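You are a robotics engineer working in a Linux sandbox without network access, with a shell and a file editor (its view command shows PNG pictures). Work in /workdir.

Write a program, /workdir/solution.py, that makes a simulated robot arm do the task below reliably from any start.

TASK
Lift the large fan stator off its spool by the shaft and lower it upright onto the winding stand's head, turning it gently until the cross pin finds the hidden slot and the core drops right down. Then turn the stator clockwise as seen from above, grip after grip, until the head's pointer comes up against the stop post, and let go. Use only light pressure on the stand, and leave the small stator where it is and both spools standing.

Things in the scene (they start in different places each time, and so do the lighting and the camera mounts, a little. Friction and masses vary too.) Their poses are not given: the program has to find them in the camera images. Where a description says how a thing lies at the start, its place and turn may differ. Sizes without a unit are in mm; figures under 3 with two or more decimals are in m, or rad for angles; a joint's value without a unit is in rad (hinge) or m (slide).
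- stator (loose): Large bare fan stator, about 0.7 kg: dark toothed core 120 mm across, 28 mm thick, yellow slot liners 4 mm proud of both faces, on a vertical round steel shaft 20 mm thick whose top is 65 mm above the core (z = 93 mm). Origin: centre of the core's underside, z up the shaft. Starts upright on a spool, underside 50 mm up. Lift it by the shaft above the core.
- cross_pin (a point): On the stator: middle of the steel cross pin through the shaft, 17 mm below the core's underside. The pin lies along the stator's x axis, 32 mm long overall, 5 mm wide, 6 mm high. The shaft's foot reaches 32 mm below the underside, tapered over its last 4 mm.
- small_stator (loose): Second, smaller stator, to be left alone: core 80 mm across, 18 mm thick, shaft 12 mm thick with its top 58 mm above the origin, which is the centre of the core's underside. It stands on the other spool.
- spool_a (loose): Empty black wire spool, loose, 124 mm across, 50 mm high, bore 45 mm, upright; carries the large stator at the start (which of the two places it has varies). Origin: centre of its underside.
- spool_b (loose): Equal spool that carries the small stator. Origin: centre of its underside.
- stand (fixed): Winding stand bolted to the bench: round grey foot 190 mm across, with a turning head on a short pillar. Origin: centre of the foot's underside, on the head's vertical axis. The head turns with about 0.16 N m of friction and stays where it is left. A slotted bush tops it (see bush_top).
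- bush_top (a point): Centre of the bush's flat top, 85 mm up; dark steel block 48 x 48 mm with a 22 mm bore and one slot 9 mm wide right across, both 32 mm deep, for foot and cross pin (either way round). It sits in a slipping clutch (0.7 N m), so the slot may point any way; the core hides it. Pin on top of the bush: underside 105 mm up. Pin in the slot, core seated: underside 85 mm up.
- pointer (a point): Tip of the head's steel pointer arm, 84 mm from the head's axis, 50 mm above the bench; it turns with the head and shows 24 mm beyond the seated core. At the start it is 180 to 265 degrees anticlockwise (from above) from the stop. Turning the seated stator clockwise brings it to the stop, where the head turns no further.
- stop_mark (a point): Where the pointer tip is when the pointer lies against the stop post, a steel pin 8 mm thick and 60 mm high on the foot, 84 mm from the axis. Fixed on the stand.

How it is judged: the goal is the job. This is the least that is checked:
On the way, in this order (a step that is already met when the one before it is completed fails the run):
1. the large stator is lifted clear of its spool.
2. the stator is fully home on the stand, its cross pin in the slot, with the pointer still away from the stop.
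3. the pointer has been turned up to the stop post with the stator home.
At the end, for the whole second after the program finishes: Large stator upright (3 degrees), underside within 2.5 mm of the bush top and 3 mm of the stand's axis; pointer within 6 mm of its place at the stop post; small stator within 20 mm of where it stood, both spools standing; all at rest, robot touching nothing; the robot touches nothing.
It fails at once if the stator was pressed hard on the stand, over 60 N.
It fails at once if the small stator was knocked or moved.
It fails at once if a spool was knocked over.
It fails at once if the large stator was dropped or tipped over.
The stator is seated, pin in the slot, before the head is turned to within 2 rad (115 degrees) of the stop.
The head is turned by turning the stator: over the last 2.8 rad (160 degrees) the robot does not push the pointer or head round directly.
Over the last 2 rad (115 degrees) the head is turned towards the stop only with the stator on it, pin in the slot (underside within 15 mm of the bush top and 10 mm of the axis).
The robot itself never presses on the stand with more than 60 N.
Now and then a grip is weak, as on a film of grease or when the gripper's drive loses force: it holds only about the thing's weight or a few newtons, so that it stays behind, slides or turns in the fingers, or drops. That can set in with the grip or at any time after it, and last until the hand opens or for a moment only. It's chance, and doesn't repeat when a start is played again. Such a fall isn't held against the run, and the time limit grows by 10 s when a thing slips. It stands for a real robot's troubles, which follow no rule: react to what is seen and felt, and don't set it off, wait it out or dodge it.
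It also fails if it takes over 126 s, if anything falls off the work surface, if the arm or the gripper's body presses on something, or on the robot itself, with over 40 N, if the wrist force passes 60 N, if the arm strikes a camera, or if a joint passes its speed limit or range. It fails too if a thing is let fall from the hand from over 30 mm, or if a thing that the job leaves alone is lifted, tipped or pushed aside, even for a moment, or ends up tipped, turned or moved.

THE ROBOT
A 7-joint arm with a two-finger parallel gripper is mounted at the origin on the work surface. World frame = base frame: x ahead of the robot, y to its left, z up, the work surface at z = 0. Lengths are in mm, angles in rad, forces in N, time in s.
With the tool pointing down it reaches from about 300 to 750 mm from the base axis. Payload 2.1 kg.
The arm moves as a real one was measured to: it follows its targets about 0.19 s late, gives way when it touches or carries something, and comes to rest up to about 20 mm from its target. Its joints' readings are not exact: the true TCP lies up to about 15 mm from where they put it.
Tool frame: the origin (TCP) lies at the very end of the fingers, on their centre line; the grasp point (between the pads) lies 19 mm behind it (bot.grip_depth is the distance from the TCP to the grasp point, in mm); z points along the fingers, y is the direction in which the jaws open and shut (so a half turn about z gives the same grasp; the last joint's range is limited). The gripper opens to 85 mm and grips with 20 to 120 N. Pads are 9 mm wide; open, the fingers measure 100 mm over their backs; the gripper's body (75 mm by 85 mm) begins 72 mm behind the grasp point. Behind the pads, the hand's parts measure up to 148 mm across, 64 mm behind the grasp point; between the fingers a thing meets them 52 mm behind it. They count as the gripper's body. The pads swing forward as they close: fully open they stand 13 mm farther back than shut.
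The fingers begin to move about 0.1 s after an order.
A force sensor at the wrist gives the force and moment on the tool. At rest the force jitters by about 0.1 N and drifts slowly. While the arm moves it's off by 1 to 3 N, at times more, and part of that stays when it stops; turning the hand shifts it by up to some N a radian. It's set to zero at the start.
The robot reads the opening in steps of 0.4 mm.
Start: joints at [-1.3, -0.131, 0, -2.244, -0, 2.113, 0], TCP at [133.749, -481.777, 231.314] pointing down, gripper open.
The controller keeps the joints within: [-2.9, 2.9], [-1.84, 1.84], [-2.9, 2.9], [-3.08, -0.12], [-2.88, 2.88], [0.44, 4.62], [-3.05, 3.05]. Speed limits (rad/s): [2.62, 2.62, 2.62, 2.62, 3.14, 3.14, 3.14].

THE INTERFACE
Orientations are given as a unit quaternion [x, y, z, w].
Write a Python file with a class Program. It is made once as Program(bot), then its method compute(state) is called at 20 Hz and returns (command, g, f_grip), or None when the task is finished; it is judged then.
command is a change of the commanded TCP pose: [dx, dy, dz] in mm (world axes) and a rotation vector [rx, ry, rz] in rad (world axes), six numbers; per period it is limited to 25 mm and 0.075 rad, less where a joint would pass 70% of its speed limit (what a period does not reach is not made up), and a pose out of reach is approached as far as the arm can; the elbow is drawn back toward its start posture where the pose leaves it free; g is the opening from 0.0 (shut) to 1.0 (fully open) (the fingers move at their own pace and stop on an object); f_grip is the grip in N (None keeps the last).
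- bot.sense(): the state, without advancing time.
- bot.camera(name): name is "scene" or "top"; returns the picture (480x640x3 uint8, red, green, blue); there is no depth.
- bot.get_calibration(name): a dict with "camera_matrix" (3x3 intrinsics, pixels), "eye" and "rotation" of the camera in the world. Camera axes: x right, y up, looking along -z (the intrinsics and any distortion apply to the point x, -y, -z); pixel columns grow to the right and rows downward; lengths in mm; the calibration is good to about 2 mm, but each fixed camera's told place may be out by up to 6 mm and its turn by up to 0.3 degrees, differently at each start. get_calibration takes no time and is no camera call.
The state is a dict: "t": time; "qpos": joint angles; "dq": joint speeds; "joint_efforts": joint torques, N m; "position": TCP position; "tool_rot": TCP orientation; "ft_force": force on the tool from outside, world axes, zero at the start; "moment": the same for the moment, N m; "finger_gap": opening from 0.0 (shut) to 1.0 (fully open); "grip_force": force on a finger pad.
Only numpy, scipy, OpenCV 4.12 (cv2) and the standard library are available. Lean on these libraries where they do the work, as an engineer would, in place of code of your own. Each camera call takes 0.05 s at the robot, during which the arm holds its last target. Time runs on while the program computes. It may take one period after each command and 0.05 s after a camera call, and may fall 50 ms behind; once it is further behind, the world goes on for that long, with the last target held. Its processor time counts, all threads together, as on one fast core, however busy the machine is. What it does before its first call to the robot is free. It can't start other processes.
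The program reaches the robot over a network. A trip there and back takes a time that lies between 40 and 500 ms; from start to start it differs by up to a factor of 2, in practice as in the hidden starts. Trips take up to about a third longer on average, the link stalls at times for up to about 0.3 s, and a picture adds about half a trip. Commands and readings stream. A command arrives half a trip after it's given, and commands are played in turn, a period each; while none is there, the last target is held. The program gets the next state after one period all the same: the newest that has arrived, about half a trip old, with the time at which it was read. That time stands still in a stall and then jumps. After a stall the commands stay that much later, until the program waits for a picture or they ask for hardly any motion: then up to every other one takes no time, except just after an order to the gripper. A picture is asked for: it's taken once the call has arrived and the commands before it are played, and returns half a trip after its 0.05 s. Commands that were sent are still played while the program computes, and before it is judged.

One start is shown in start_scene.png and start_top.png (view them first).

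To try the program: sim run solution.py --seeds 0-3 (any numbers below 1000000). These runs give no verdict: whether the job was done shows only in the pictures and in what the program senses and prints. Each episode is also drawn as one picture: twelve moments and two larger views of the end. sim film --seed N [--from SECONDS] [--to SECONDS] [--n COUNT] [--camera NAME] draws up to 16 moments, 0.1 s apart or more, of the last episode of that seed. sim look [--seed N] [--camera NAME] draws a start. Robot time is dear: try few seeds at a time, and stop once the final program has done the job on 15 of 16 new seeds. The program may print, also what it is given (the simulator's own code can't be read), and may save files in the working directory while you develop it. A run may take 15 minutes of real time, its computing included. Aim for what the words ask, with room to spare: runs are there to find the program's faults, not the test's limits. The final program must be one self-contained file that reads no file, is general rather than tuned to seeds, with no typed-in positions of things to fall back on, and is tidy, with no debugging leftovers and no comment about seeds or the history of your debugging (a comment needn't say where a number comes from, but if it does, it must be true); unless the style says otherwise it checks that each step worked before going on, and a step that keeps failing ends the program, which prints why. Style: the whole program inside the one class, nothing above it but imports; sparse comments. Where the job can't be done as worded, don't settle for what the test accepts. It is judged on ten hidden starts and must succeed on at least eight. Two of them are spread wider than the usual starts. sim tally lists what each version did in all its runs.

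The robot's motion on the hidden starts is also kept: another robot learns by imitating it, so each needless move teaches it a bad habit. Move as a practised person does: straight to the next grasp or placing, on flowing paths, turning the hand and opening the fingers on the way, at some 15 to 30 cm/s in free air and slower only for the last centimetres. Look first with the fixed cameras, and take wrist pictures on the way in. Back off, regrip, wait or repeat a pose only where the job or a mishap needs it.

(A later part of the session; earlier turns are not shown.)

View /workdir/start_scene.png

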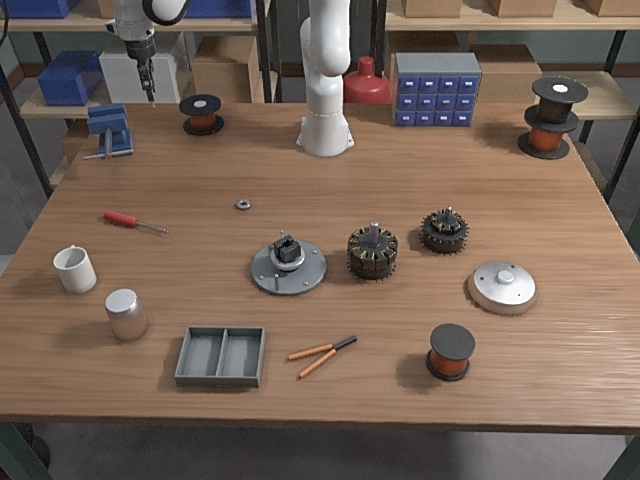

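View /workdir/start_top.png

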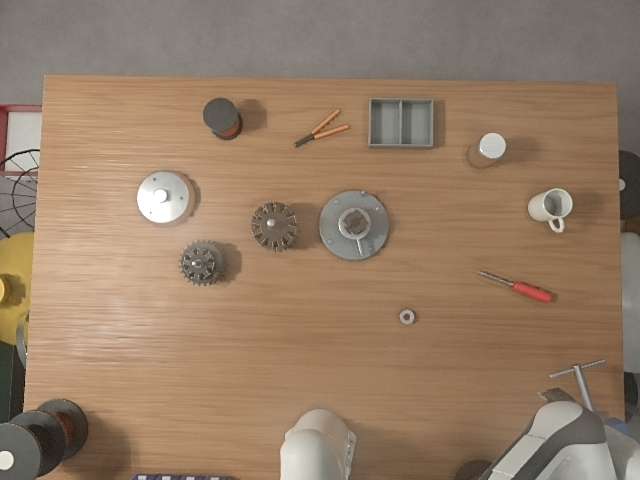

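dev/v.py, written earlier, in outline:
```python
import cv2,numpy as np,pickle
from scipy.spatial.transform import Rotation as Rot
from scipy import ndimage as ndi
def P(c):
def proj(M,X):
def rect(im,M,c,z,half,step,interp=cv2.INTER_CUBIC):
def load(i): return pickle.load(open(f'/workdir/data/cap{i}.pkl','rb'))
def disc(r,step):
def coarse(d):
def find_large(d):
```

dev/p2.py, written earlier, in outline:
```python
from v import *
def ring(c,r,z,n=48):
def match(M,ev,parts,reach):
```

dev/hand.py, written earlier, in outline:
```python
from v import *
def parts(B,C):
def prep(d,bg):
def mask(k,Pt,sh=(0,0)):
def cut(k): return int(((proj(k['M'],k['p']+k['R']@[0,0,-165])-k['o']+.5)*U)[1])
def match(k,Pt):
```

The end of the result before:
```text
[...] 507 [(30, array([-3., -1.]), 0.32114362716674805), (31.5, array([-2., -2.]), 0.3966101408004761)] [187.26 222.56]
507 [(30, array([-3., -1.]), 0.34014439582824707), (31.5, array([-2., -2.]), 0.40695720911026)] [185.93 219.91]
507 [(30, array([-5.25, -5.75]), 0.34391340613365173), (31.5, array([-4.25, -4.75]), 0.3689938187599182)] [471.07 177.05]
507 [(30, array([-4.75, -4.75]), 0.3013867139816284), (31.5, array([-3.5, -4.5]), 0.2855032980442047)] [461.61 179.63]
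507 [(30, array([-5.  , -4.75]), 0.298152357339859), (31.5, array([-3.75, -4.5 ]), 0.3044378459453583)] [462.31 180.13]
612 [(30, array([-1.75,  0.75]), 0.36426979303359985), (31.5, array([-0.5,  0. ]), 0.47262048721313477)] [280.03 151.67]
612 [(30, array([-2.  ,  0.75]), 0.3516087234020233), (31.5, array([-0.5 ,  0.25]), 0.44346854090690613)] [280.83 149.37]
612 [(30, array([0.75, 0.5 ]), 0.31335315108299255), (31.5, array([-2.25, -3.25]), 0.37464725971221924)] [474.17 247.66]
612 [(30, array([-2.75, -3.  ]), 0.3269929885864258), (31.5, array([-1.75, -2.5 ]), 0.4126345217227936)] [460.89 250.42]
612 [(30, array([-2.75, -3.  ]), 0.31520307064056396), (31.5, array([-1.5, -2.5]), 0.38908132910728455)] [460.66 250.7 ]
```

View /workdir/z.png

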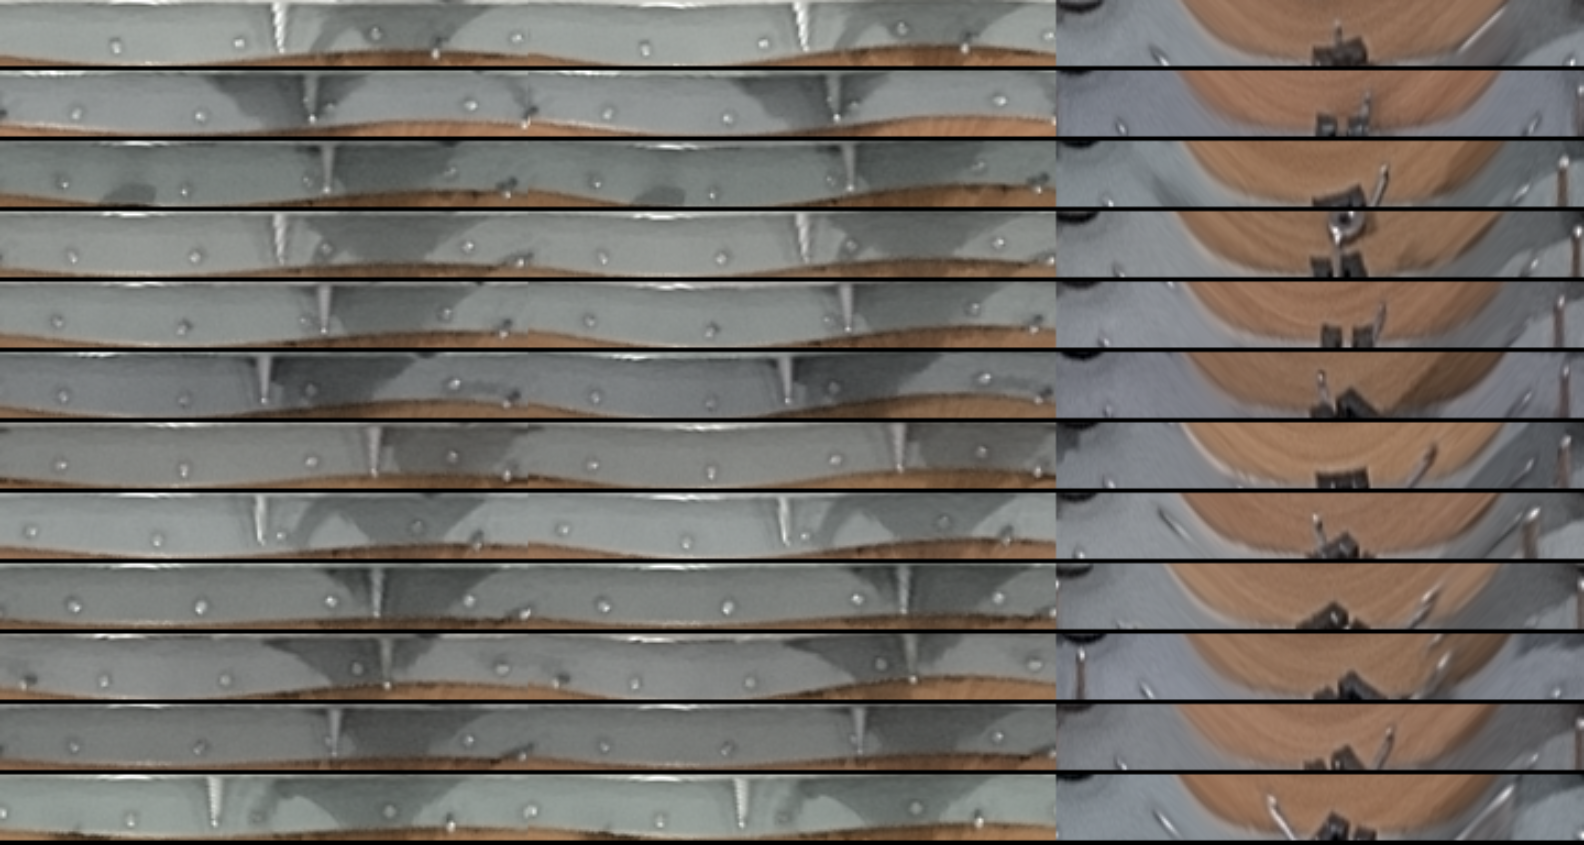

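```bash
cd /workdir/dev; cat > p3.py <<'E'
from v import *
from p2 import ring,back
import hand
U=4
def grad(a): return cv2.merge([cv2.Sobel(a,cv2.CV_32F,1,0,scale=U/8),cv2.Sobel(a,cv2.CV_32F,0,1,scale=U/8)])
def match(M,ev,parts,reach,soft,keep=None,dbg=None):
    uv=[proj(M,X) for X in parts];al=np.vstack(uv)
    lo=np.floor(al.min(0)).astype(int)-2;size=np.ceil(al.max(0)).astype(int)+3-lo
    m=np.zeros(size[::-1]*U,np.uint8)
    for p in uv: cv2.fillConvexPoly(m,cv2.convexHull(np.round(((p-lo+.5)*U-.5)*16).astype(np.int32)),1,cv2.LINE_8,4)
    T=grad(cv2.GaussianBlur(m.astype(np.float32),(0,0),1.5))
    if keep is not None:
        v=(np.arange(len(T))+.5)/U-.5+lo[1];T[(v<keep[0])|(v>keep[1])]=0
    e=cv2.getRectSubPix(ev,tuple(size+2*reach),tuple(lo+(size-1)/2))
    G=grad(cv2.GaussianBlur(cv2.resize(e,None,fx=U,fy=U,interpolation=cv2.INTER_CUBIC),(0,0),1.5))
    G/=np.linalg.norm(G,axis=2,keepdims=True)+soft
    s=cv2.matchTemplate(G,T,cv2.TM_CCORR)/np.linalg.norm(T,axis=2).sum()
    _,b,_,at=cv2.minMaxLoc(s)
    if dbg is not None:
        im=cv2.resize(cv2.getRectSubPix(dbg[0],tuple(size+2*reach),tuple(lo+(size-1)/2)),None,fx=U,fy=U,interpolation=cv2.INTER_CUBIC)
        cv2.drawContours(im,cv2.findContours(m,1,1)[0],-1,(0,255,0),1,offset=at);dbg[1].append(im)
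    return np.array(at)/U-reach,b
def sheet(L,n,S,fn='../z.png'):
    L=[cv2.resize(a,None,fx=S/max(a.shape[:2]),fy=S/max(a.shape[:2])) for a in L]
    L=[cv2.copyMakeBorder(a,0,S-a.shape[0],0,S-a.shape[1],0) for a in L]
    while len(L)%n:L.append(L[0]*0)
    cv2.imwrite(fn,np.vstack([np.hstack(L[i:i+n]) for i in range(0,len(L),n)])[...,::-1])
if __name__=='__main__':
  A=[];L=[]
  for i in range(12):
    d=load(i);st,_=coarse(d);p=find_large(d)[0];o=[]
    for n in('top','scene'):
        M=P(d[n+'_cal']);im=d[n].astype(np.float32);db=(d[n],L) if n=='scene' else None
        ch=(im[...,2]-im[...,0])/(im.sum(-1)+20)
        sh,sc=match(M,ch,[ring(st,95,10)],12,.04,dbg=db)
        s=back(M,proj(M,[*st,10])+sh,10)
        sh,sc2=match(M,im[...,2].copy(),[ring(p,9,143)],10,40,dbg=db)
        a=back(M,proj(M,[*p,143])+sh,143)
        sh,sc3=match(M,-im[...,0],[np.r_[ring(a,59,0),ring(a,59,78)]],3,20,dbg=db)
        b=back(M,proj(M,[*a,60])+sh,60)
        print(i,n,'foot',s,round(sc,2),'shaft',a,round(sc2,2),'core-shaft',b-a,round(sc3,2))
        o.append(np.r_[s,a,b])
    A.append(o[1]-o[0])
  print(np.array(A),np.mean(A,0),np.std(A,0));sheet(L,9,170)
  H=np.load('hand.npz');Pt=hand.parts(H['B'],H['C'])
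  for id in (507,612):
    log,pics=pickle.load(open(f'../data/ex1_{id}.pkl','rb'))
    for d in pics[1:]:
        M=P(d['top_cal']);F=fk(d['st']['qpos'])[-1];c=F[:3,3]-F[:3,2]*75
        g=d['top'][...,2].astype(np.float32)
        r=max([match(M,-g,[ring(c,r,c[2])],16,20)[::-1]+(r,) for r in np.arange(30,36,.5)],key=lambda x:x[0])
        M=P(d['scene_cal']);p=d['st']['position']
        print(id,r,match(M,-d['scene'][...,0].astype(np.float32),[X@F[:3,:3].T+p for X in Pt],14,20,keep=(proj(M,p+[0,0,140])[1],999)))
E
python3 p3.py
```

View /workdir/z.png

```text
0 top foot [ 448.5 -247.4] 0.59 shaft [454.4  384.39] 0.6 core-shaft [ 1.9  -2.52] 0.39
0 scene foot [ 433.8  -248.19] 0.47 shaft [437.52 388.14] 0.37 core-shaft [-4.69 -1.93] 0.41
1 top foot [ 530.45 -179.25] 0.55 shaft [560.66 281.84] 0.56 core-shaft [-1.96  1.31] 0.4
1 scene foot [ 545.18 -186.43] 0.5 shaft [574.8 274.2] 0.22 core-shaft [-7.62 -0.32] 0.37
2 top foot [ 576.14 -217.09] 0.59 shaft [508.12 209.41] 0.55 core-shaft [ 0.67 -0.63] 0.38
2 scene foot [ 573.76 -209.26] 0.53 shaft [506.46 213.06] 0.3 core-shaft [-6.49  0.39] 0.44
3 top foot [ 454.09 -202.54] 0.54 shaft [612.5  77.5] 0.56 core-shaft [ 2.03 -1.27] 0.38
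3 scene foot [ 458.33 -199.02] 0.49 shaft [617.32  80.94] 0.42 core-shaft [-1.46 -4.17] 0.39
4 top foot [ 540.42 -218.62] 0.55 shaft [444.38 175.59] 0.57 core-shaft [ 0.02 -1.31] 0.42
4 scene foot [ 540.71 -220.31] 0.48 shaft [443.93 176.91] 0.22 core-shaft [-8.87 -0.98] 0.4
5 top foot [ 499.31 -265.66] 0.54 shaft [536.9 245.6] 0.55 core-shaft [-0.64  0.65] 0.43
5 scene foot [ 502.33 -270.43] 0.48 shaft [538.63 241.99] 0.29 core-shaft [-8.01  1.14] 0.42
6 top foot [ 530.15 -223.89] 0.55 shaft [553.71 168.13] 0.53 core-shaft [ 2.63 -0.59] 0.38
6 scene foot [ 537.33 -221.92] 0.5 shaft [561.07 169.45] 0.47 core-shaft [-2.47 -2.33] 0.38
7 top foot [ 534.79 -205.03] 0.56 shaft [536.22  85.04] 0.56 core-shaft [ 0.07 -2.6 ] 0.36
7 scene foot [ 531.24 -199.55] 0.47 shaft [535.83  91.35] 0.31 core-shaft [-7.05 -0.45] 0.38
8 top foot [ 464.78 -102.55] 0.55 shaft [620.6   15.62] 0.58 core-shaft [ 2.04 -1.92] 0.42
8 scene foot [ 476.27 -100.31] 0.4 shaft [631.63  17.74] 0.42 core-shaft [-3.25 -1.31] 0.4
9 top foot [ 520.51 -284.65] 0.56 shaft [578.12  87.49] 0.58 core-shaft [ 0.63 -1.33] 0.4
9 scene foot [ 515.64 -281.2 ] 0.49 shaft [572.24  89.15] 0.31 core-shaft [-4.29 -0.07] 0.43
10 top foot [ 511.56 -152.17] 0.54 shaft [648.76  64.42] 0.51 core-shaft [ 2.05 -1.93] 0.37
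10 scene foot [ 518.92 -145.69] 0.46 shaft [657.32  71.32] 0.29 core-shaft [-3.8  -1.83] 0.36
11 top foot [ 494.06 -139.94] 0.6 shaft [544.37 298.15] 0.62 core-shaft [-2.03 -2.7 ] 0.43
11 scene foot [ 499.57 -142.95] 0.53 shaft [549.63 293.98] 0.38 core-shaft [-5.07 -0.77] 0.46
[[-14.7   -0.78 -16.89   3.75 -23.48   4.34]
 [ 14.73  -7.18  14.14  -7.64   8.49  -9.28]
 [ -2.38   7.83  -1.66   3.64  -8.83   4.66]
 [  4.24   3.53   4.82   3.44   1.33   0.54]
 [  0.29  -1.69  -0.45   1.31  -9.34   1.64]
 [  3.02  -4.77   1.73  -3.61  -5.64  -3.12]
 [  7.18   1.97   7.37   1.32   2.26  -0.42]
 [ -3.55   5.48  -0.39   6.31  -7.51   8.46]
 [ 11.49   2.24  11.03   2.11   5.74   2.72]
 [ -4.87   3.45  -5.88   1.66 -10.8    2.92]
 [  7.36   6.47   8.56   6.9    2.71   7.01]
 [  5.51  -3.01   5.26  -4.18   2.22  -2.25]] [ 2.36  1.13  2.3   1.25 -3.57  1.44] [7.66 4.45 7.97 4.16 8.62 4.62]
507 (0.5988612174987793, array([-1.25, -3.  ]), np.float64(32.5)) (array([3. , 1.5]), 0.5791466236114502)
507 (0.5298330187797546, array([-1.25, -2.75]), np.float64(32.5)) (array([3.25, 1.75]), 0.4814320206642151)
507 (0.4687608778476715, array([-3.5 , -3.75]), np.float64(32.0)) (array([6.25, 4.  ]), 0.4408189356327057)
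507 (0.42744433879852295, array([-4.25, -4.  ]), np.float64(30.5)) (array([6.25, 3.5 ]), 0.4707523286342621)
507 (0.43048954010009766, array([-4.  , -3.75]), np.float64(31.0)) (array([6.25, 3.5 ]), 0.44838425517082214)
612 (0.6262474656105042, array([0., 0.]), np.float64(32.5)) (array([2. , 2.5]), 0.6180863380432129)
612 (0.6098595857620239, array([0.25, 0.  ]), np.float64(32.0)) (array([2.75, 2.5 ]), 0.4951678514480591)
612 (0.49891895055770874, array([-1.5, -2. ]), np.float64(32.5)) (array([3.  , 3.75]), 0.37424707412719727)
612 (0.5147285461425781, array([-1., -1.]), np.float64(32.5)) (array([2.75, 3.  ]), 0.47049298882484436)
612 (0.563168466091156, array([-1.  , -1.25]), np.float64(32.5)) (array([2.75, 3.  ]), 0.4766361713409424)
```

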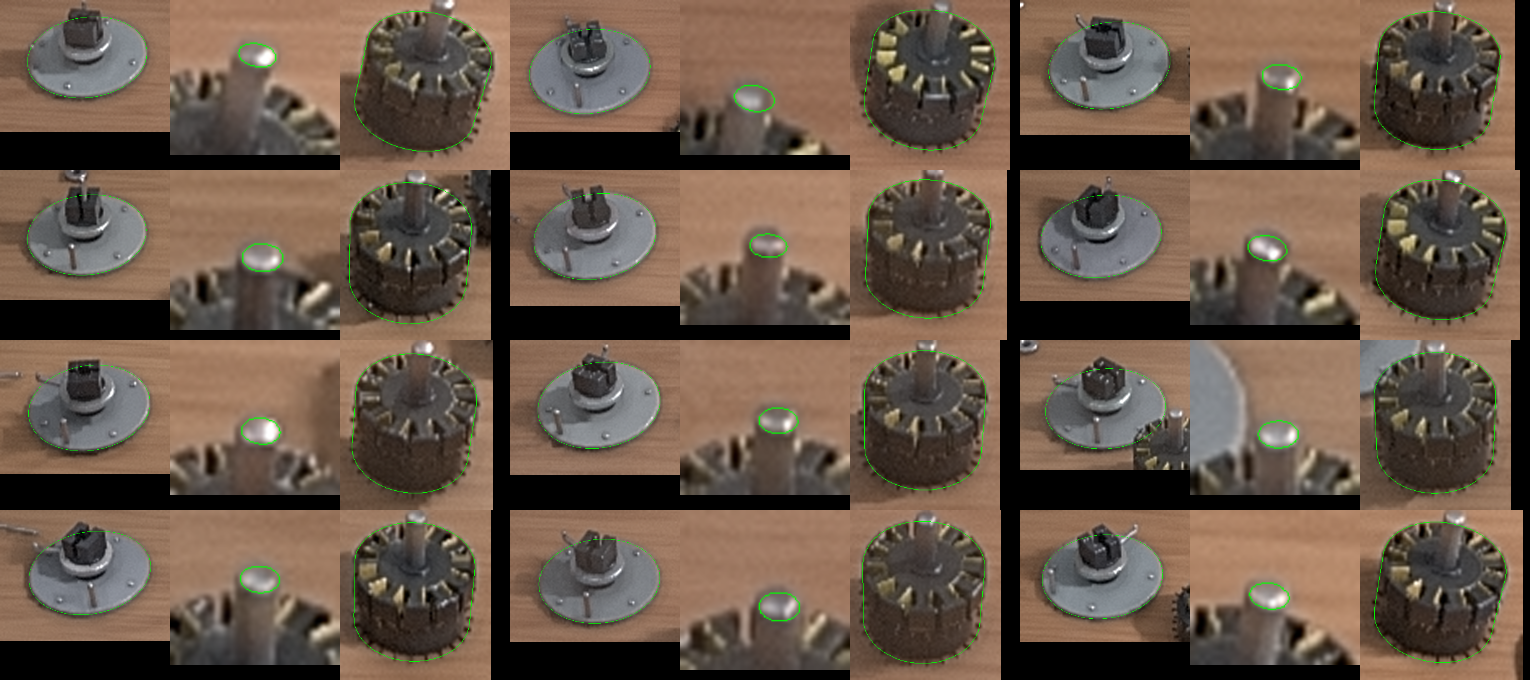

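```bash
cd /workdir/dev; cat > p4.py <<'E'
from p3 import *
A=[];L=[]
for i in range(12):
    d=load(i);p=find_large(d)[0];o=[]
    for n in('top','scene'):
        M=P(d[n+'_cal']);im=d[n].astype(np.float32);db=(d[n],L)
        sh,sc2=match(M,im[...,2].copy(),[ring(p,9,143)],10,40)
        a=back(M,proj(M,[*p,143])+sh,143)
        for r in (58.5,60):
            sh,sc3=match(M,-im[...,0],[np.r_[ring(a,r,50),ring(a,r,78)]],3,20,dbg=db if r==60 else None)
            b=back(M,proj(M,[*a,70])+sh,70);o+=[*(b-a),sc3]
    A.append(o)
print(np.array(A));print(np.mean(A,0));print(np.std(A,0));sheet(L,6,250)
E
python3 p4.py
```

View /workdir/z.png

```text
[[-0.01 -1.9   0.34  1.23 -5.68  0.37 -5.67 -1.78  0.35 -4.82  0.02  0.36]
 [-2.62  0.65  0.33 -4.01 -3.27  0.35 -7.63 -0.31  0.31 -7.63 -0.31  0.28]
 [ 0.64  0.67  0.39  1.29  0.69  0.39 -6.5   0.39  0.39 -6.5   0.39  0.36]
 [ 2.01 -1.26  0.31 -0.6  -2.64  0.38 -4.02 -2.39  0.33 -0.63 -4.14  0.26]
 [ 0.66 -0.63  0.4  -1.26 -3.29  0.41 -8.88 -0.97  0.38 -8.88 -0.97  0.38]
 [-1.3  -0.64  0.4  -1.31 -1.28  0.44 -7.13  1.08  0.37 -7.13  1.08  0.37]
 [ 1.95  0.05  0.38  1.96 -0.6   0.42 -3.34 -2.28  0.33 -2.5  -1.71  0.33]
 [ 1.94  0.07  0.35  1.31 -0.6   0.36 -6.17 -0.46  0.33 -6.17 -0.46  0.34]
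 [ 1.36 -1.92  0.42  0.69 -1.28  0.47 -4.08 -1.34  0.35 -3.26 -1.3   0.34]
 [ 0.63 -1.32  0.38 -0.7  -1.3   0.41 -5.15 -0.08  0.4  -4.29 -0.07  0.39]
 [ 2.   -0.6   0.32  1.37 -1.93  0.37 -6.17 -1.3   0.3  -3.02 -1.8   0.3 ]
 [-1.34 -2.    0.36 -2.68 -4.01  0.41 -5.98 -0.09  0.41 -5.07 -0.76  0.39]]
[ 0.49 -0.74  0.37 -0.23 -2.1   0.4  -5.89 -0.79  0.35 -4.99 -0.84  0.34]
[1.48 0.92 0.04 1.78 1.68 0.03 1.52 1.02 0.03 2.29 1.28 0.04]
```

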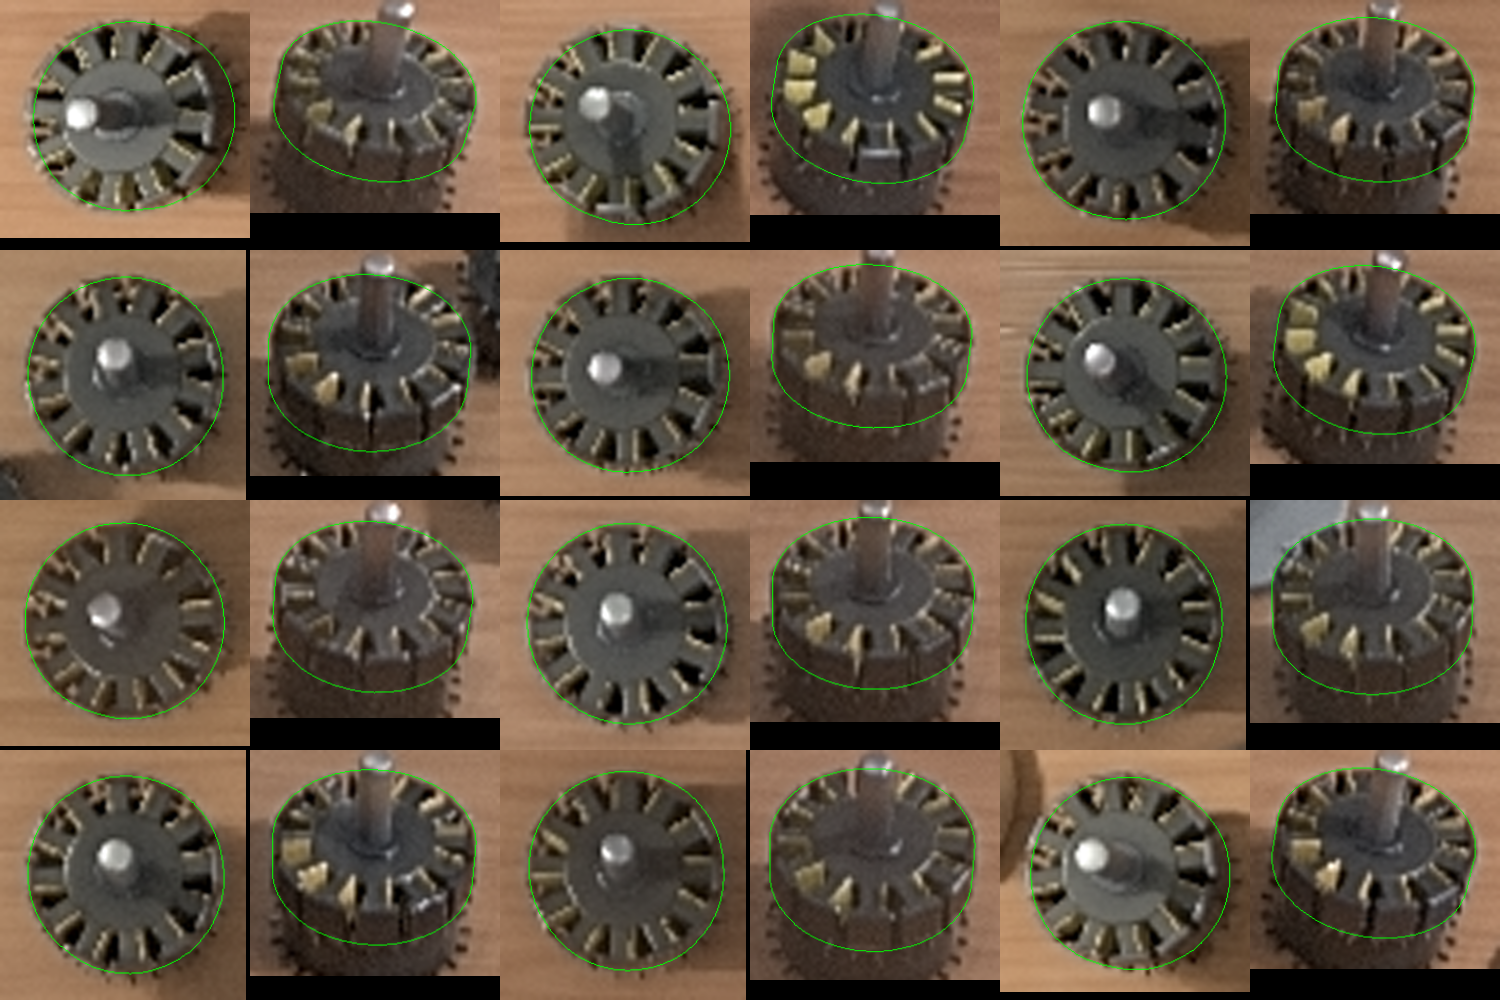

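```bash
cd /workdir; cat > solution.py <<'E'
import cv2
import numpy as np
from scipy import ndimage
from scipy.optimize import approx_fprime
from scipy.spatial.transform import Rotation


class Program:
    """Poses are [x, y, z, tilt x, tilt y, yaw] of the TCP or, once gripped, of the stator's origin."""

    class Failure(Exception):
        pass

    class Mishap(Exception):
        pass

    DT = 0.05
    LINKS = ((0, 333, 0), (0, 0, -1), (0, 316, 1), (82.5, 0, 1), (-82.5, 384, -1), (0, 0, 1), (88, 0, 1))
    TOOL_LENGTH = 298.43
    WRIST_RANGE = 2.85
    SPOOL_Z, SEATED_Z, ON_PIN_Z, HOVER_Z, CARRY_Z = 50, 85, 105, 132, 160
    SHAFT_TOP, GRIP_Z = 93, 40
    SAG, PRESS = 8, 10
    GRIP_FORCE, LOOSE = 80, 0.65

    # One Kalman filter holds the errors of joints and cameras and the places of things.
    JOINTS, STAND, STATOR, HELD = slice(0, 7), slice(19, 21), slice(21, 24), slice(24, 27)
    CAMERAS = {"scene": slice(7, 13), "top": slice(13, 19)}

    def __init__(self, bot):
        cv2.setNumThreads(1)
        self.bot = bot
        self.calibration = {name: bot.get_calibration(name) for name in self.CAMERAS}
        self.x = np.zeros(27)
        self.cov = np.diag(np.r_[[0.006] * 7, ([3] * 3 + [0.0024] * 3) * 2, [0] * 8] ** 2)
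        self.states = []
        self.opening = 1.0
        self.held_turn = np.eye(3)
        self.compliant = False
        self.sent = None
        self.steps = self.job()

    def compute(self, state):
        self.take(state)
        if self.sent is None:
            self.sent = state["position"].copy(), Rotation.from_quat(state["tool_rot"])
        try:
            next(self.steps)
        except StopIteration:
            return None
        except self.Failure as why:
            print("Stopped:", why)
            return None
        return self.servo(), self.opening, self.GRIP_FORCE

    # ---- the job

    def job(self):
        self.survey()
        yield from self.pick()
        yield from self.carry()
        yield from self.insert()
        yield from self.find_slot()
        yield from self.wind()
        yield from self.let_go()

    def pick(self):
        place = self.x[self.STATOR]
        sight = self.calibration["scene"]["eye"] - place
        # With the jaws along the line of sight, the camera measures best what the narrow pads need.
        yaw = np.arctan2(sight[1], sight[0]) + np.pi / 2
        hover = np.r_[place + [0, 0, self.SHAFT_TOP + 27], 0, 0, yaw]
        middle = (self.goal + hover) / 2
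        middle[:2] *= max(1, 420 / np.hypot(*middle[:2]))
        yield from self.move([(middle, 290), (hover, 290)], smooth=0.8)
        yield from self.settle()
        self.see_hand(*self.photo("scene"))
        self.see_wrist(*self.photo("top"))
        self.rebase()
        self.opening = 0.75
        grasp = np.r_[self.x[self.STATOR] + [0, 0, self.GRIP_Z], 0, 0, yaw]
        yield from self.move([(grasp + [0, 0, 40, 0, 0, 0], 120), (grasp, 70)])
        yield from self.settle()
        yield from self.grip()

    def grip(self):
        self.compliant = True
        self.opening = 0.0
        yield from self.until(lambda: self.state["grip_force"] > 20 and self.gap() < 24, 2.0)
        q = self.state["qpos"]
        turn = self.hand(self.x, q)[1]
        # The flat pads square the shaft in one direction only.
        self.held_turn = Rotation.from_rotvec([0, np.arctan2(-turn[2, 0], -turn[2, 2]), 0]).as_matrix()
        self.forget(self.HELD, [0, 0, self.GRIP_Z], [3, 0.3, 50])
        self.observe(lambda x: turn.T @ (self.held(x, q)[0] - x[self.STATOR]), 0, [0.7, 5, 0.7])
        self.rebase()

    def carry(self):
        start = self.goal.copy()
        stand = self.x[self.STAND]
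        hover = np.r_[stand, self.HOVER_Z, 0, 0, np.arctan2(stand[1], stand[0]) + self.WRIST_RANGE]
        up = np.r_[start[:2], self.CARRY_Z, 0, 0, start[5]]
        over = hover + (up - hover) * 60 / np.linalg.norm((up - hover)[:2])
        over[2] = self.CARRY_Z
        self.bias[2] -= self.SAG
        self.goal[2] -= self.SAG
        yield from self.move([(up, 120), (over, 260), (hover, 180)])
        self.compliant = False
        yield from self.settle()

    def insert(self):
        picture, q = self.photo("scene")
        self.see_hand(picture, q)
        self.see_held(picture, q)
        self.rebase()
        above = np.r_[self.x[self.STAND], self.ON_PIN_Z + 19, 0, 0, self.goal[5]]
        down = np.r_[above[:2], self.ON_PIN_Z - self.PRESS, above[3:]]
        for _ in self.move([(above, 20), (down, 35)], smooth=0.4):
            self.compliant = self.pose[2] < self.ON_PIN_Z + 14 or self.goal[2] < self.ON_PIN_Z + 2
            yield
        yield from self.until(lambda: False, 1.0)

    def find_slot(self):
        start = self.goal[5]
        for _ in range(120):
            if self.pose[2] < self.ON_PIN_Z - 6 or start - self.goal[5] > 3.6:
                break
            self.goal[5] -= 0.7 * self.DT
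            yield
        yield from self.move([(np.r_[self.goal[:2], self.SEATED_Z - self.PRESS, self.goal[3:]], 60)], smooth=0.3)
        yield from self.until(lambda: False, 0.6)

    def wind(self):
        stand = self.x[self.STAND]
        while self.goal[5] > np.arctan2(stand[1], stand[0]) - self.WRIST_RANGE and self.state["moment"][2] < 0.4:
            self.goal[5] -= 1.0 * self.DT
            yield
        yield from self.until(lambda: False, 0.6)

    def let_go(self):
        self.opening = self.LOOSE
        yield from self.until(lambda: self.gap() > 35, 1.5)
        yield from self.move([(self.goal + [0, 0, 85, 0, 0, 0], 180)])
        yield from self.settle()
        self.photo("scene")

    # ---- motion

    def take(self, state):
        self.fresh = not self.states or state["t"] > self.state["t"]
        self.state = state
        if self.fresh:
            self.states = self.states[-19:] + [state]
        self.pose = self.read_pose()

    def gap(self):
        return 85 * self.state["finger_gap"]

    def read_pose(self):
        q = self.state["qpos"]
        return self.to_pose(*self.held(self.x, q), near=q[0] + q[2] - q[6])

    @staticmethod
    def to_pose(place, turn, near):
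        lean = np.array([turn[1, 2], -turn[0, 2], 0])
        tilt = lean * np.arccos(np.clip(-turn[2, 2], -1, 1)) / max(np.linalg.norm(lean), 1e-9)
        side = Rotation.from_rotvec(-tilt).apply(turn[:, 0])
        yaw = near + (np.arctan2(side[1], side[0]) - near + np.pi) % (2 * np.pi) - np.pi
        return np.r_[place, tilt[:2], yaw]

    @staticmethod
    def to_turn(pose):
        return Rotation.from_rotvec([pose[3], pose[4], 0]) * Rotation.from_euler("xz", [np.pi, pose[5]])

    def rebase(self):
        """Start afresh from where the resting arm is now believed to be, without moving it."""
        self.pose = self.read_pose()
        place, turn = self.sent[0], self.sent[1].as_matrix()
        target = self.to_pose(place + turn @ self.x[self.HELD], turn @ self.held_turn, self.pose[5])
        self.goal = self.pose.copy()
        self.bias = self.pose - target
        self.expected = target
        self.pending = [target] * round((self.trip + 0.1) / self.DT)

    def servo(self):
        """The arm stops short of its target: learn by how much from a lagged model, and aim past."""
        drift = 0.33 * (self.pending.pop(0) - self.expected)
        self.expected = self.expected + drift
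        if self.fresh and not self.compliant:
            across, along = np.hypot(*drift[:2]) / self.DT, np.linalg.norm(drift[:3]) / self.DT
            gain = np.array([0.2, 0.2, 0.2, 0.08, 0.08, 0])
            gain /= 1 + (np.array([across, across, along, across, across, 0]) / 30) ** 4
            self.bias += gain * (self.pose - self.expected - self.bias)
        limit = np.array([40, 40, 40, 0.08, 0.08, 0.1])
        self.bias = np.clip(self.bias, -limit, limit)
        target = self.goal - self.bias
        self.pending.append(target)
        turn = self.to_turn(target) * Rotation.from_matrix(self.held_turn.T)
        shift = target[:3] - turn.apply(self.x[self.HELD]) - self.sent[0]
        twist = (turn * self.sent[1].inv()).as_rotvec()
        shift /= max(1, np.linalg.norm(shift) / 24)
        twist /= max(1, np.linalg.norm(twist) / 0.074)
        self.sent = self.sent[0] + shift, Rotation.from_rotvec(twist) * self.sent[1]
        return np.r_[shift, twist]

    def move(self, legs, smooth=0.5):
        """Run through (pose, speed) legs without stopping, with rounded corners, start and end."""
        path = [self.goal]
        for pose, speed in legs:
            step = pose - path[-1]
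            seconds = max(np.linalg.norm(step[:3]) / speed, np.linalg.norm(step[3:]) / 1.4)
            path.extend(np.linspace(path[-1], pose, int(seconds / self.DT) + 2)[1:])
        half = round(smooth / self.DT / 2)
        window = np.hanning(2 * half + 3)[1:-1]
        path = np.pad(path, ((half, half), (0, 0)), "edge")
        for pose in ndimage.convolve1d(path, window / window.sum(), axis=0, mode="nearest")[1:]:
            self.goal = pose
            yield

    def until(self, done, seconds):
        for _ in range(round(seconds / self.DT)):
            if done():
                return True
            yield
        return done()

    def speed(self):
        old = self.states[-min(3, len(self.states))]
        return np.linalg.norm(self.state["position"] - old["position"]) / max(self.state["t"] - old["t"], self.DT)

    def settle(self):
        yield from self.until(lambda: self.speed() < 25, 1.5)

    # ---- estimation

    def hand(self, x, q):
        frame = np.eye(4)
        for (a, d, twist), angle in zip(self.LINKS, q + x[self.JOINTS]):
            c, s, flat = np.cos(angle), np.sin(angle), 1 - abs(twist)
            frame = frame @ np.array([[c, -s, 0, a], [s * flat, c * flat, -twist, -d * twist],
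                                      [s * twist, c * twist, flat, d * flat], [0, 0, 0, 1]])
        return frame[:3, 3] + self.TOOL_LENGTH * frame[:3, 2], frame[:3, :3]

    def held(self, x, q):
        place, turn = self.hand(x, q)
        return place + turn @ x[self.HELD], turn @ self.held_turn

    def project(self, name, points, x=None):
        error = (self.x if x is None else x)[self.CAMERAS[name]]
        told = self.calibration[name]
        turn = (Rotation.from_rotvec(error[3:]) * Rotation.from_quat(told["rotation"])).as_matrix()
        rays = (points - told["eye"] - error[:3]) @ (turn * [1, -1, -1] @ told["camera_matrix"].T)
        return rays[..., :2] / rays[..., 2:]

    def forget(self, part, guess, spread):
        self.x[part] = guess
        self.cov[part] = 0
        self.cov[:, part] = 0
        self.cov[part, part] = np.diag(np.square(spread))

    def observe(self, model, seen, noise):
        for_x = self.x.copy()
        slope = np.atleast_2d(approx_fprime(for_x, model, 1e-5))
        spread = slope @ self.cov @ slope.T + np.eye(len(slope)) * np.square(noise)
        gain = np.linalg.solve(spread, slope @ self.cov).T
        self.x += gain @ np.atleast_1d(seen - model(self.x))
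        self.cov -= gain @ spread @ gain.T

    # ---- vision

    def photo(self, name):
        picture = self.bot.camera(name).astype(np.float32)
        self.take(self.bot.sense())
        return picture, self.state["qpos"]

    @staticmethod
    def ring(radius, z, count=40):
        angle = np.arange(count) * 2 * np.pi / count
        return np.c_[radius * np.cos(angle), radius * np.sin(angle), np.full(count, float(z))]

    def sample(self, name, image, points):
        pixels = self.project(name, points).astype(np.float32)
        return cv2.remap(image, pixels, None, cv2.INTER_LINEAR, borderMode=cv2.BORDER_REPLICATE)

    def match(self, name, image, solids, reach, rows=(-np.inf, np.inf)):
        """Pixel shift and score that best lay the outline of convex solids on a brighter patch."""
        zoom = 4

        def edges(patch):
            patch = cv2.GaussianBlur(patch, (0, 0), 1.5)
            return cv2.merge([cv2.Sobel(patch, cv2.CV_32F, *way, scale=zoom / 8) for way in ((1, 0), (0, 1))])

        corners = [self.project(name, solid) for solid in solids]
        low = np.floor(np.vstack(corners).min(0)).astype(int) - 2
        size = np.ceil(np.vstack(corners).max(0)).astype(int) + 3 - low
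        mask = np.zeros(size[::-1] * zoom, np.float32)
        for points in corners:
            hull = cv2.convexHull(np.round(((points - low + 0.5) * zoom - 0.5) * 16).astype(np.int32))
            cv2.fillConvexPoly(mask, hull, 1, cv2.LINE_8, 4)
        outline = edges(mask)
        row = low[1] + np.arange(len(mask)) / zoom
        outline[(row < rows[0]) | (row > rows[1])] = 0
        patch = cv2.getRectSubPix(image, tuple(size + 2 * reach), tuple(low + (size - 1) / 2))
        found = edges(cv2.resize(patch, None, fx=zoom, fy=zoom, interpolation=cv2.INTER_CUBIC))
        found /= np.linalg.norm(found, axis=2, keepdims=True) + 20
        _, best, _, at = cv2.minMaxLoc(cv2.matchTemplate(found, outline, cv2.TM_CCORR))
        return np.array(at) / zoom - reach, best / np.linalg.norm(outline, axis=2).sum()

    def sight(self, name, image, point, solids, reach, noise, least, rows=(-np.inf, np.inf)):
        """Look for solids placed about point(x) and, if they are there, update the estimate."""
        centre = point(self.x)
        pixel = self.project(name, centre)
        shift, score = self.match(name, image, [centre + solid for solid in solids], reach, pixel[1] + rows)
        if score > least:
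            self.observe(lambda x: self.project(name, point(x), x), pixel + shift, noise)
        return score > least

    @staticmethod
    def greyness(picture):
        return 500 * (picture[..., 2] - picture[..., 0]) / (picture.sum(axis=2) + 20)

    def survey(self):
        top = self.photo("top")[0]
        first = self.state["t"]
        scene = self.photo("scene")[0]
        self.trip = np.clip(min(first - 0.05, (self.state["t"] - first - 0.05) / 1.5), 0.04, 0.6)
        stand, stator = self.search(top)
        self.forget(self.STAND, stand, [30, 30])
        self.forget(self.STATOR, [*stator, self.SPOOL_Z], [30, 30, 0.3])
        for name, picture in (("top", top), ("scene", scene)):
            if not self.sight(name, self.greyness(picture), lambda x: np.r_[x[self.STAND], 11],
                              [self.ring(95, 0)], 14, 0.25, 0.25):
                raise self.Failure(f"the stand is not seen in the {name} picture")
            if not self.see_standing(name, picture):
                raise self.Failure(f"the large stator is not seen in the {name} picture")
        self.to_go = self.pointer_angle(top, scene)
        self.rebase()

    def search(self, top):
        """Rough places of the stand (a wide grey disc) and the large stator (12 slots round a bright shaft)."""
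        bench = np.stack(np.mgrid[150:870:2.5, -600:600:2.5], -1)
        u, v = np.mgrid[-44:45, -44:45] * 2.5
        radius, angle = np.hypot(u, v), np.arctan2(v, u)

        def level(image, z):
            return self.sample("top", image, np.dstack([bench, np.full(bench.shape[:2], z)]))

        def band(inner, outer):
            inside = (radius >= inner) & (radius < outer)
            return inside / inside.sum()

        def best(score):
            distance = np.linalg.norm(bench, axis=2)
            return bench[np.unravel_index(np.argmax(score * (distance > 250) * (distance < 800)), score.shape)]

        grey = level(self.greyness(top), 11)
        grey = (grey > 0.4 * np.median(grey)).astype(np.float32)
        light = np.log(top.sum(axis=2) + 20)
        slots, shaft = level(light, self.SPOOL_Z + 30), level(light, self.SPOOL_Z + self.SHAFT_TOP)
        teeth = sum(np.hypot(*(cv2.filter2D(slots, -1, band(38, 54) * wave(n * angle)) for wave in (np.cos, np.sin)))
                    for n in (12, 24))
        return (best(cv2.filter2D(grey, -1, band(50, 92) - 0.6 * band(99, 110))),
                best(teeth * cv2.filter2D(shaft, -1, band(0, 8) - band(13, 20))))

    def core(self):
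        return np.r_[self.ring(59, -14), self.ring(59, 17)]

    def see_standing(self, name, picture):
        found = self.sight(name, picture[..., 2].copy(), lambda x: x[self.STATOR] + [0, 0, self.SHAFT_TOP - 1],
                           [self.ring(9, 0)], 5, 0.6, 0.15)
        if name == "scene":
            found = self.sight(name, -picture[..., 0], lambda x: x[self.STATOR] + [0, 0, 14],
                               [self.core()], 4, [0.3, 0.6], 0.15)
        return found

    def pointer_angle(self, top, scene):
        """How far the head has to turn: the pointer is a bright spoke, the post a bright dot on a brown line."""
        centre = np.r_[self.x[self.STAND], 0]

        def ridge(name, image, rings):
            values = self.sample(name, image, centre + np.array([self.ring(r, z, 360) for r, z in rings]))
            values = (values - ndimage.median_filter(values, (1, 21), mode="wrap")).mean(axis=0)
            values = ndimage.gaussian_filter1d(values, 1.5, mode="wrap")
            return np.clip(values / values.std(), -1, 6)

        pointer = ridge("top", top[..., 2], [(r, 42) for r in range(50, 80, 3)])
        post = ridge("top", top[..., 2], [(r, 60) for r in (82, 84, 86)])
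        post += ridge("scene", scene[..., 2], [(84, z) for z in (58, 60)])
        post += ridge("scene", -self.greyness(scene), [(84, z) for z in range(15, 55, 4)])
        apart = max(range(178, 278), key=lambda a: np.max(post + np.roll(pointer, -a)))
        return np.radians(apart - 5)

    def hand_solids(self):
        """The gripper's dark parts in the tool frame, as a collar and rounded bars."""
        inward = (self.gap() - 85) / 2
        finger = np.array([inward, np.sqrt(57.5 ** 2 - (37 + inward) ** 2) - 44])
        knuckle = (63 + 0.2 * inward, -128 - 0.55 * inward)
        bars = [((0, -140), (8, -111), 11, 18), ((25, -136), (26, -126), 6, 11), ((31, -125), knuckle, 4, 8),
                (knuckle, finger + (67, -83), 5, 11), ((10, -117), finger + (46, -85), 5, 16),
                (finger + (64, -85), finger + (47, -78), 5, 11), (finger + (49, -72), finger + (51, -42), 3, 7.5),
                (finger + (45, -60), finger + (45, -15), 2, 3)]
        solids = [np.r_[self.ring(36, -200), self.ring(36, -147)]]
        for a, b, radius, half_width in bars:
            end = self.ring(radius, 0, 8)[:, [2, 0, 1]]
            solid = np.vstack([end + [side, *joint] for joint in (a, b) for side in (-half_width, half_width)])
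            solids += [solid, solid * [1, -1, 1]]
        return solids

    def see_hand(self, picture, q):
        def point(x):
            place, turn = self.hand(x, q)
            return place - 80 * turn[:, 2]

        turn = self.hand(self.x, q)[1]
        solids = [(solid + [0, 0, 80]) @ turn.T for solid in self.hand_solids()]
        return self.sight("scene", -picture[..., 0], point, solids, 14, 0.35, 0.2,
                          np.array([-22, 50 if self.opening else 12]))

    def see_wrist(self, picture, q):
        def point(x):
            place, turn = self.hand(x, q)
            return place - (self.TOOL_LENGTH + 75) * turn[:, 2]

        cap = self.ring(32.3, 0) @ self.hand(self.x, q)[1].T
        return self.sight("top", -picture[..., 2], point, [cap], 14, 1.0, 0.3)

    def see_held(self, picture, q):
        def point(x):
            place, turn = self.held(x, q)
            return place - 14 * turn[:, 2]

        return self.sight("scene", -picture[..., 0], point, [self.core()], 12, [0.3, 0.4], 0.15)
E
cat > dev/wrap.py <<'E'
import numpy as np, pickle, os, inspect
_ns={}
exec(compile(open('/workdir/solution.py').read(),'solution','exec'),_ns)
Base=_ns['Program']
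class Program(Base):
    def __init__(s,bot):
        s.log=[];s.pics=[];s.obs=[];super().__init__(bot)
    def phase(s):
        g=s.steps;n=[]
        while g is not None and hasattr(g,'gi_code'):
            n.append(g.gi_code.co_name);g=g.gi_yieldfrom
        return '/'.join(n[1:])
    def photo(s,name):
        r=super().photo(name);s.pics.append(dict(name=name,im=r[0].astype(np.uint8),st=s.state,x=s.x.copy(),cov=s.cov.copy(),held_turn=s.held_turn.copy(),ph=s.log[-1]['ph'] if s.log else '',opening=s.opening));return r
    def match(s,name,image,solids,reach,*a,**k):
        r=super().match(name,image,solids,reach,*a,**k)
        s.obs.append(dict(t=s.state['t'],pic=max(i for i,p in enumerate(s.pics) if p['name']==name),uv=[s.project(name,x) for x in solids],shift=r[0],score=r[1],who=inspect.currentframe().f_back.f_back.f_code.co_name));return r
    def save(s):
        id=int(s.pics[0]['im'].astype(int).sum())%100000
        pickle.dump(dict(log=s.log,pics=s.pics,obs=s.obs,cal=s.calibration,trip=s.trip,to_go=getattr(s,'to_go0',getattr(s,'to_go',0))),open('/workdir/data/r%d.pkl'%id,'wb'));print('id',id)
    def compute(s,st):
        try: r=super().compute(st)
        except Exception:
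            s.save();raise
        if r is None: s.save();return None
        s.log.append(dict(st=st,goal=s.goal.copy(),pose=s.pose.copy(),bias=s.bias.copy(),ph=s.phase(),x=s.x.copy(),g=s.opening,to_go=getattr(s,'to_go',0)))
        if len(s.log)==2300: s.save()
        return r
E
cat > dev/off.py <<'E'
from v import *
import sys,time;sys.path.insert(0,'/workdir')
from wrap import Program
class Bot:
    def __init__(s,d):s.d=d;s.t=0
    def get_calibration(s,n):return s.d[n+'_cal']
    def camera(s,n):s.t+=.3;return s.d[n]
    def sense(s):return dict(s.d['st'],t=s.t)
for i in range(12):
    d=load(i);p=Program(Bot(d));t=time.process_time();p.compute(d['st'])
    print(i,p.x[19:24],round(np.degrees(p.to_go)),[(o['shift'].tolist(),round(o['score'],2)) for o in p.obs],round(time.process_time()-t,2))
E
cd dev; python3 off.py
```

```text
0 [ 445.47 -246.79  449.05  385.03   50.06] 248 [([0.0, 0.5], np.float32(0.59)), ([0.0, 0.25], np.float32(0.74)), ([0.75, -3.25], np.float32(0.47)), ([0.25, -1.5], np.float32(0.48)), ([-0.75, -1.25], np.float32(0.31))] 0.68
1 [ 535.36 -182.89  563.9   278.67   50.06] 207 [([-0.25, 0.0], np.float32(0.55)), ([-0.75, -0.5], np.float32(0.7)), ([-3.5, 4.5], np.float32(0.5)), ([0.25, -0.75], np.float32(0.3)), ([-0.5, -1.75], np.float32(0.28))] 0.58
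2 [ 574.1  -212.72  505.33  210.69   50.05] 231 [([-0.25, 0.5], np.float32(0.59)), ([0.25, -0.5], np.float32(0.69)), ([3.25, -0.25], np.float32(0.53)), ([-1.5, -0.5], np.float32(0.4)), ([-0.5, -1.25], np.float32(0.34))] 0.48
3 [ 453.88 -200.6   612.4    77.53   50.03] 189 [([0.0, -0.5], np.float32(0.54)), ([-0.25, -0.25], np.float32(0.7)), ([1.25, 1.5], np.float32(0.49)), ([0.0, -0.75], np.float32(0.55)), ([-1.75, 0.25], np.float32(0.26))] 0.46
4 [ 542.28 -219.25  444.1   176.39   50.07] 232 [([0.5, 0.0], np.float32(0.55)), ([-0.5, 0.25], np.float32(0.72)), ([-0.5, 0.5], np.float32(0.48)), ([0.75, -1.0], np.float32(0.29)), ([-0.25, -1.75], np.float32(0.36))] 0.46
5 [ 501.84 -267.81  537.1   244.7    50.05] 187 [([0.0, 0.25], np.float32(0.54)), ([-0.5, 0.25], np.float32(0.68)), ([-2.5, 1.0], np.float32(0.48)), ([0.5, -0.75], np.float32(0.37)), ([0.25, -1.75], np.float32(0.35))] 0.45
6 [ 532.05 -223.12  555.33  168.19   50.03] 262 [([0.5, 0.0], np.float32(0.55)), ([-0.25, -0.75], np.float32(0.67)), ([0.25, 2.25], np.float32(0.49)), ([0.25, -0.5], np.float32(0.6)), ([-0.75, -0.25], np.float32(0.31))] 0.46
7 [ 533.58 -202.07  534.85   87.9    50.  ] 206 [([0.0, 0.0], np.float32(0.56)), ([-0.25, -0.5], np.float32(0.71)), ([2.5, -0.75], np.float32(0.47)), ([0.25, 0.5], np.float32(0.41)), ([-0.5, -0.75], np.float32(0.33))] 0.45
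8 [ 467.45 -101.61  622.3    16.06   50.04] 252 [([0.0, 0.25], np.float32(0.55)), ([-0.25, -0.25], np.float32(0.72)), ([0.5, 3.5], np.float32(0.39)), ([0.25, -0.5], np.float32(0.57)), ([-0.5, -0.75], np.float32(0.33))] 0.45
9 [ 518.17 -282.62  574.98   87.68   50.06] 240 [([-0.25, 0.0], np.float32(0.56)), ([0.0, -0.5], np.float32(0.72)), ([1.5, -0.75], np.float32(0.49)), ([-0.75, -1.0], np.float32(0.42)), ([-0.25, -1.25], np.float32(0.37))] 0.45
10 [ 513.88 -149.12  650.26   67.5    50.03] 224 [([-0.25, 0.25], np.float32(0.54)), ([0.25, -0.75], np.float32(0.65)), ([2.0, 2.25], np.float32(0.46)), ([1.0, 0.0], np.float32(0.4)), ([-0.5, -1.25], np.float32(0.28))] 0.38
11 [ 495.33 -140.8   544.24  296.31   50.03] 194 [([-0.25, 0.25], np.float32(0.6)), ([-0.5, -0.75], np.float32(0.75)), ([-1.5, 1.5], np.float32(0.53)), ([-0.25, 0.0], np.float32(0.51)), ([-0.75, -1.25], np.float32(0.38))] 0.33
```

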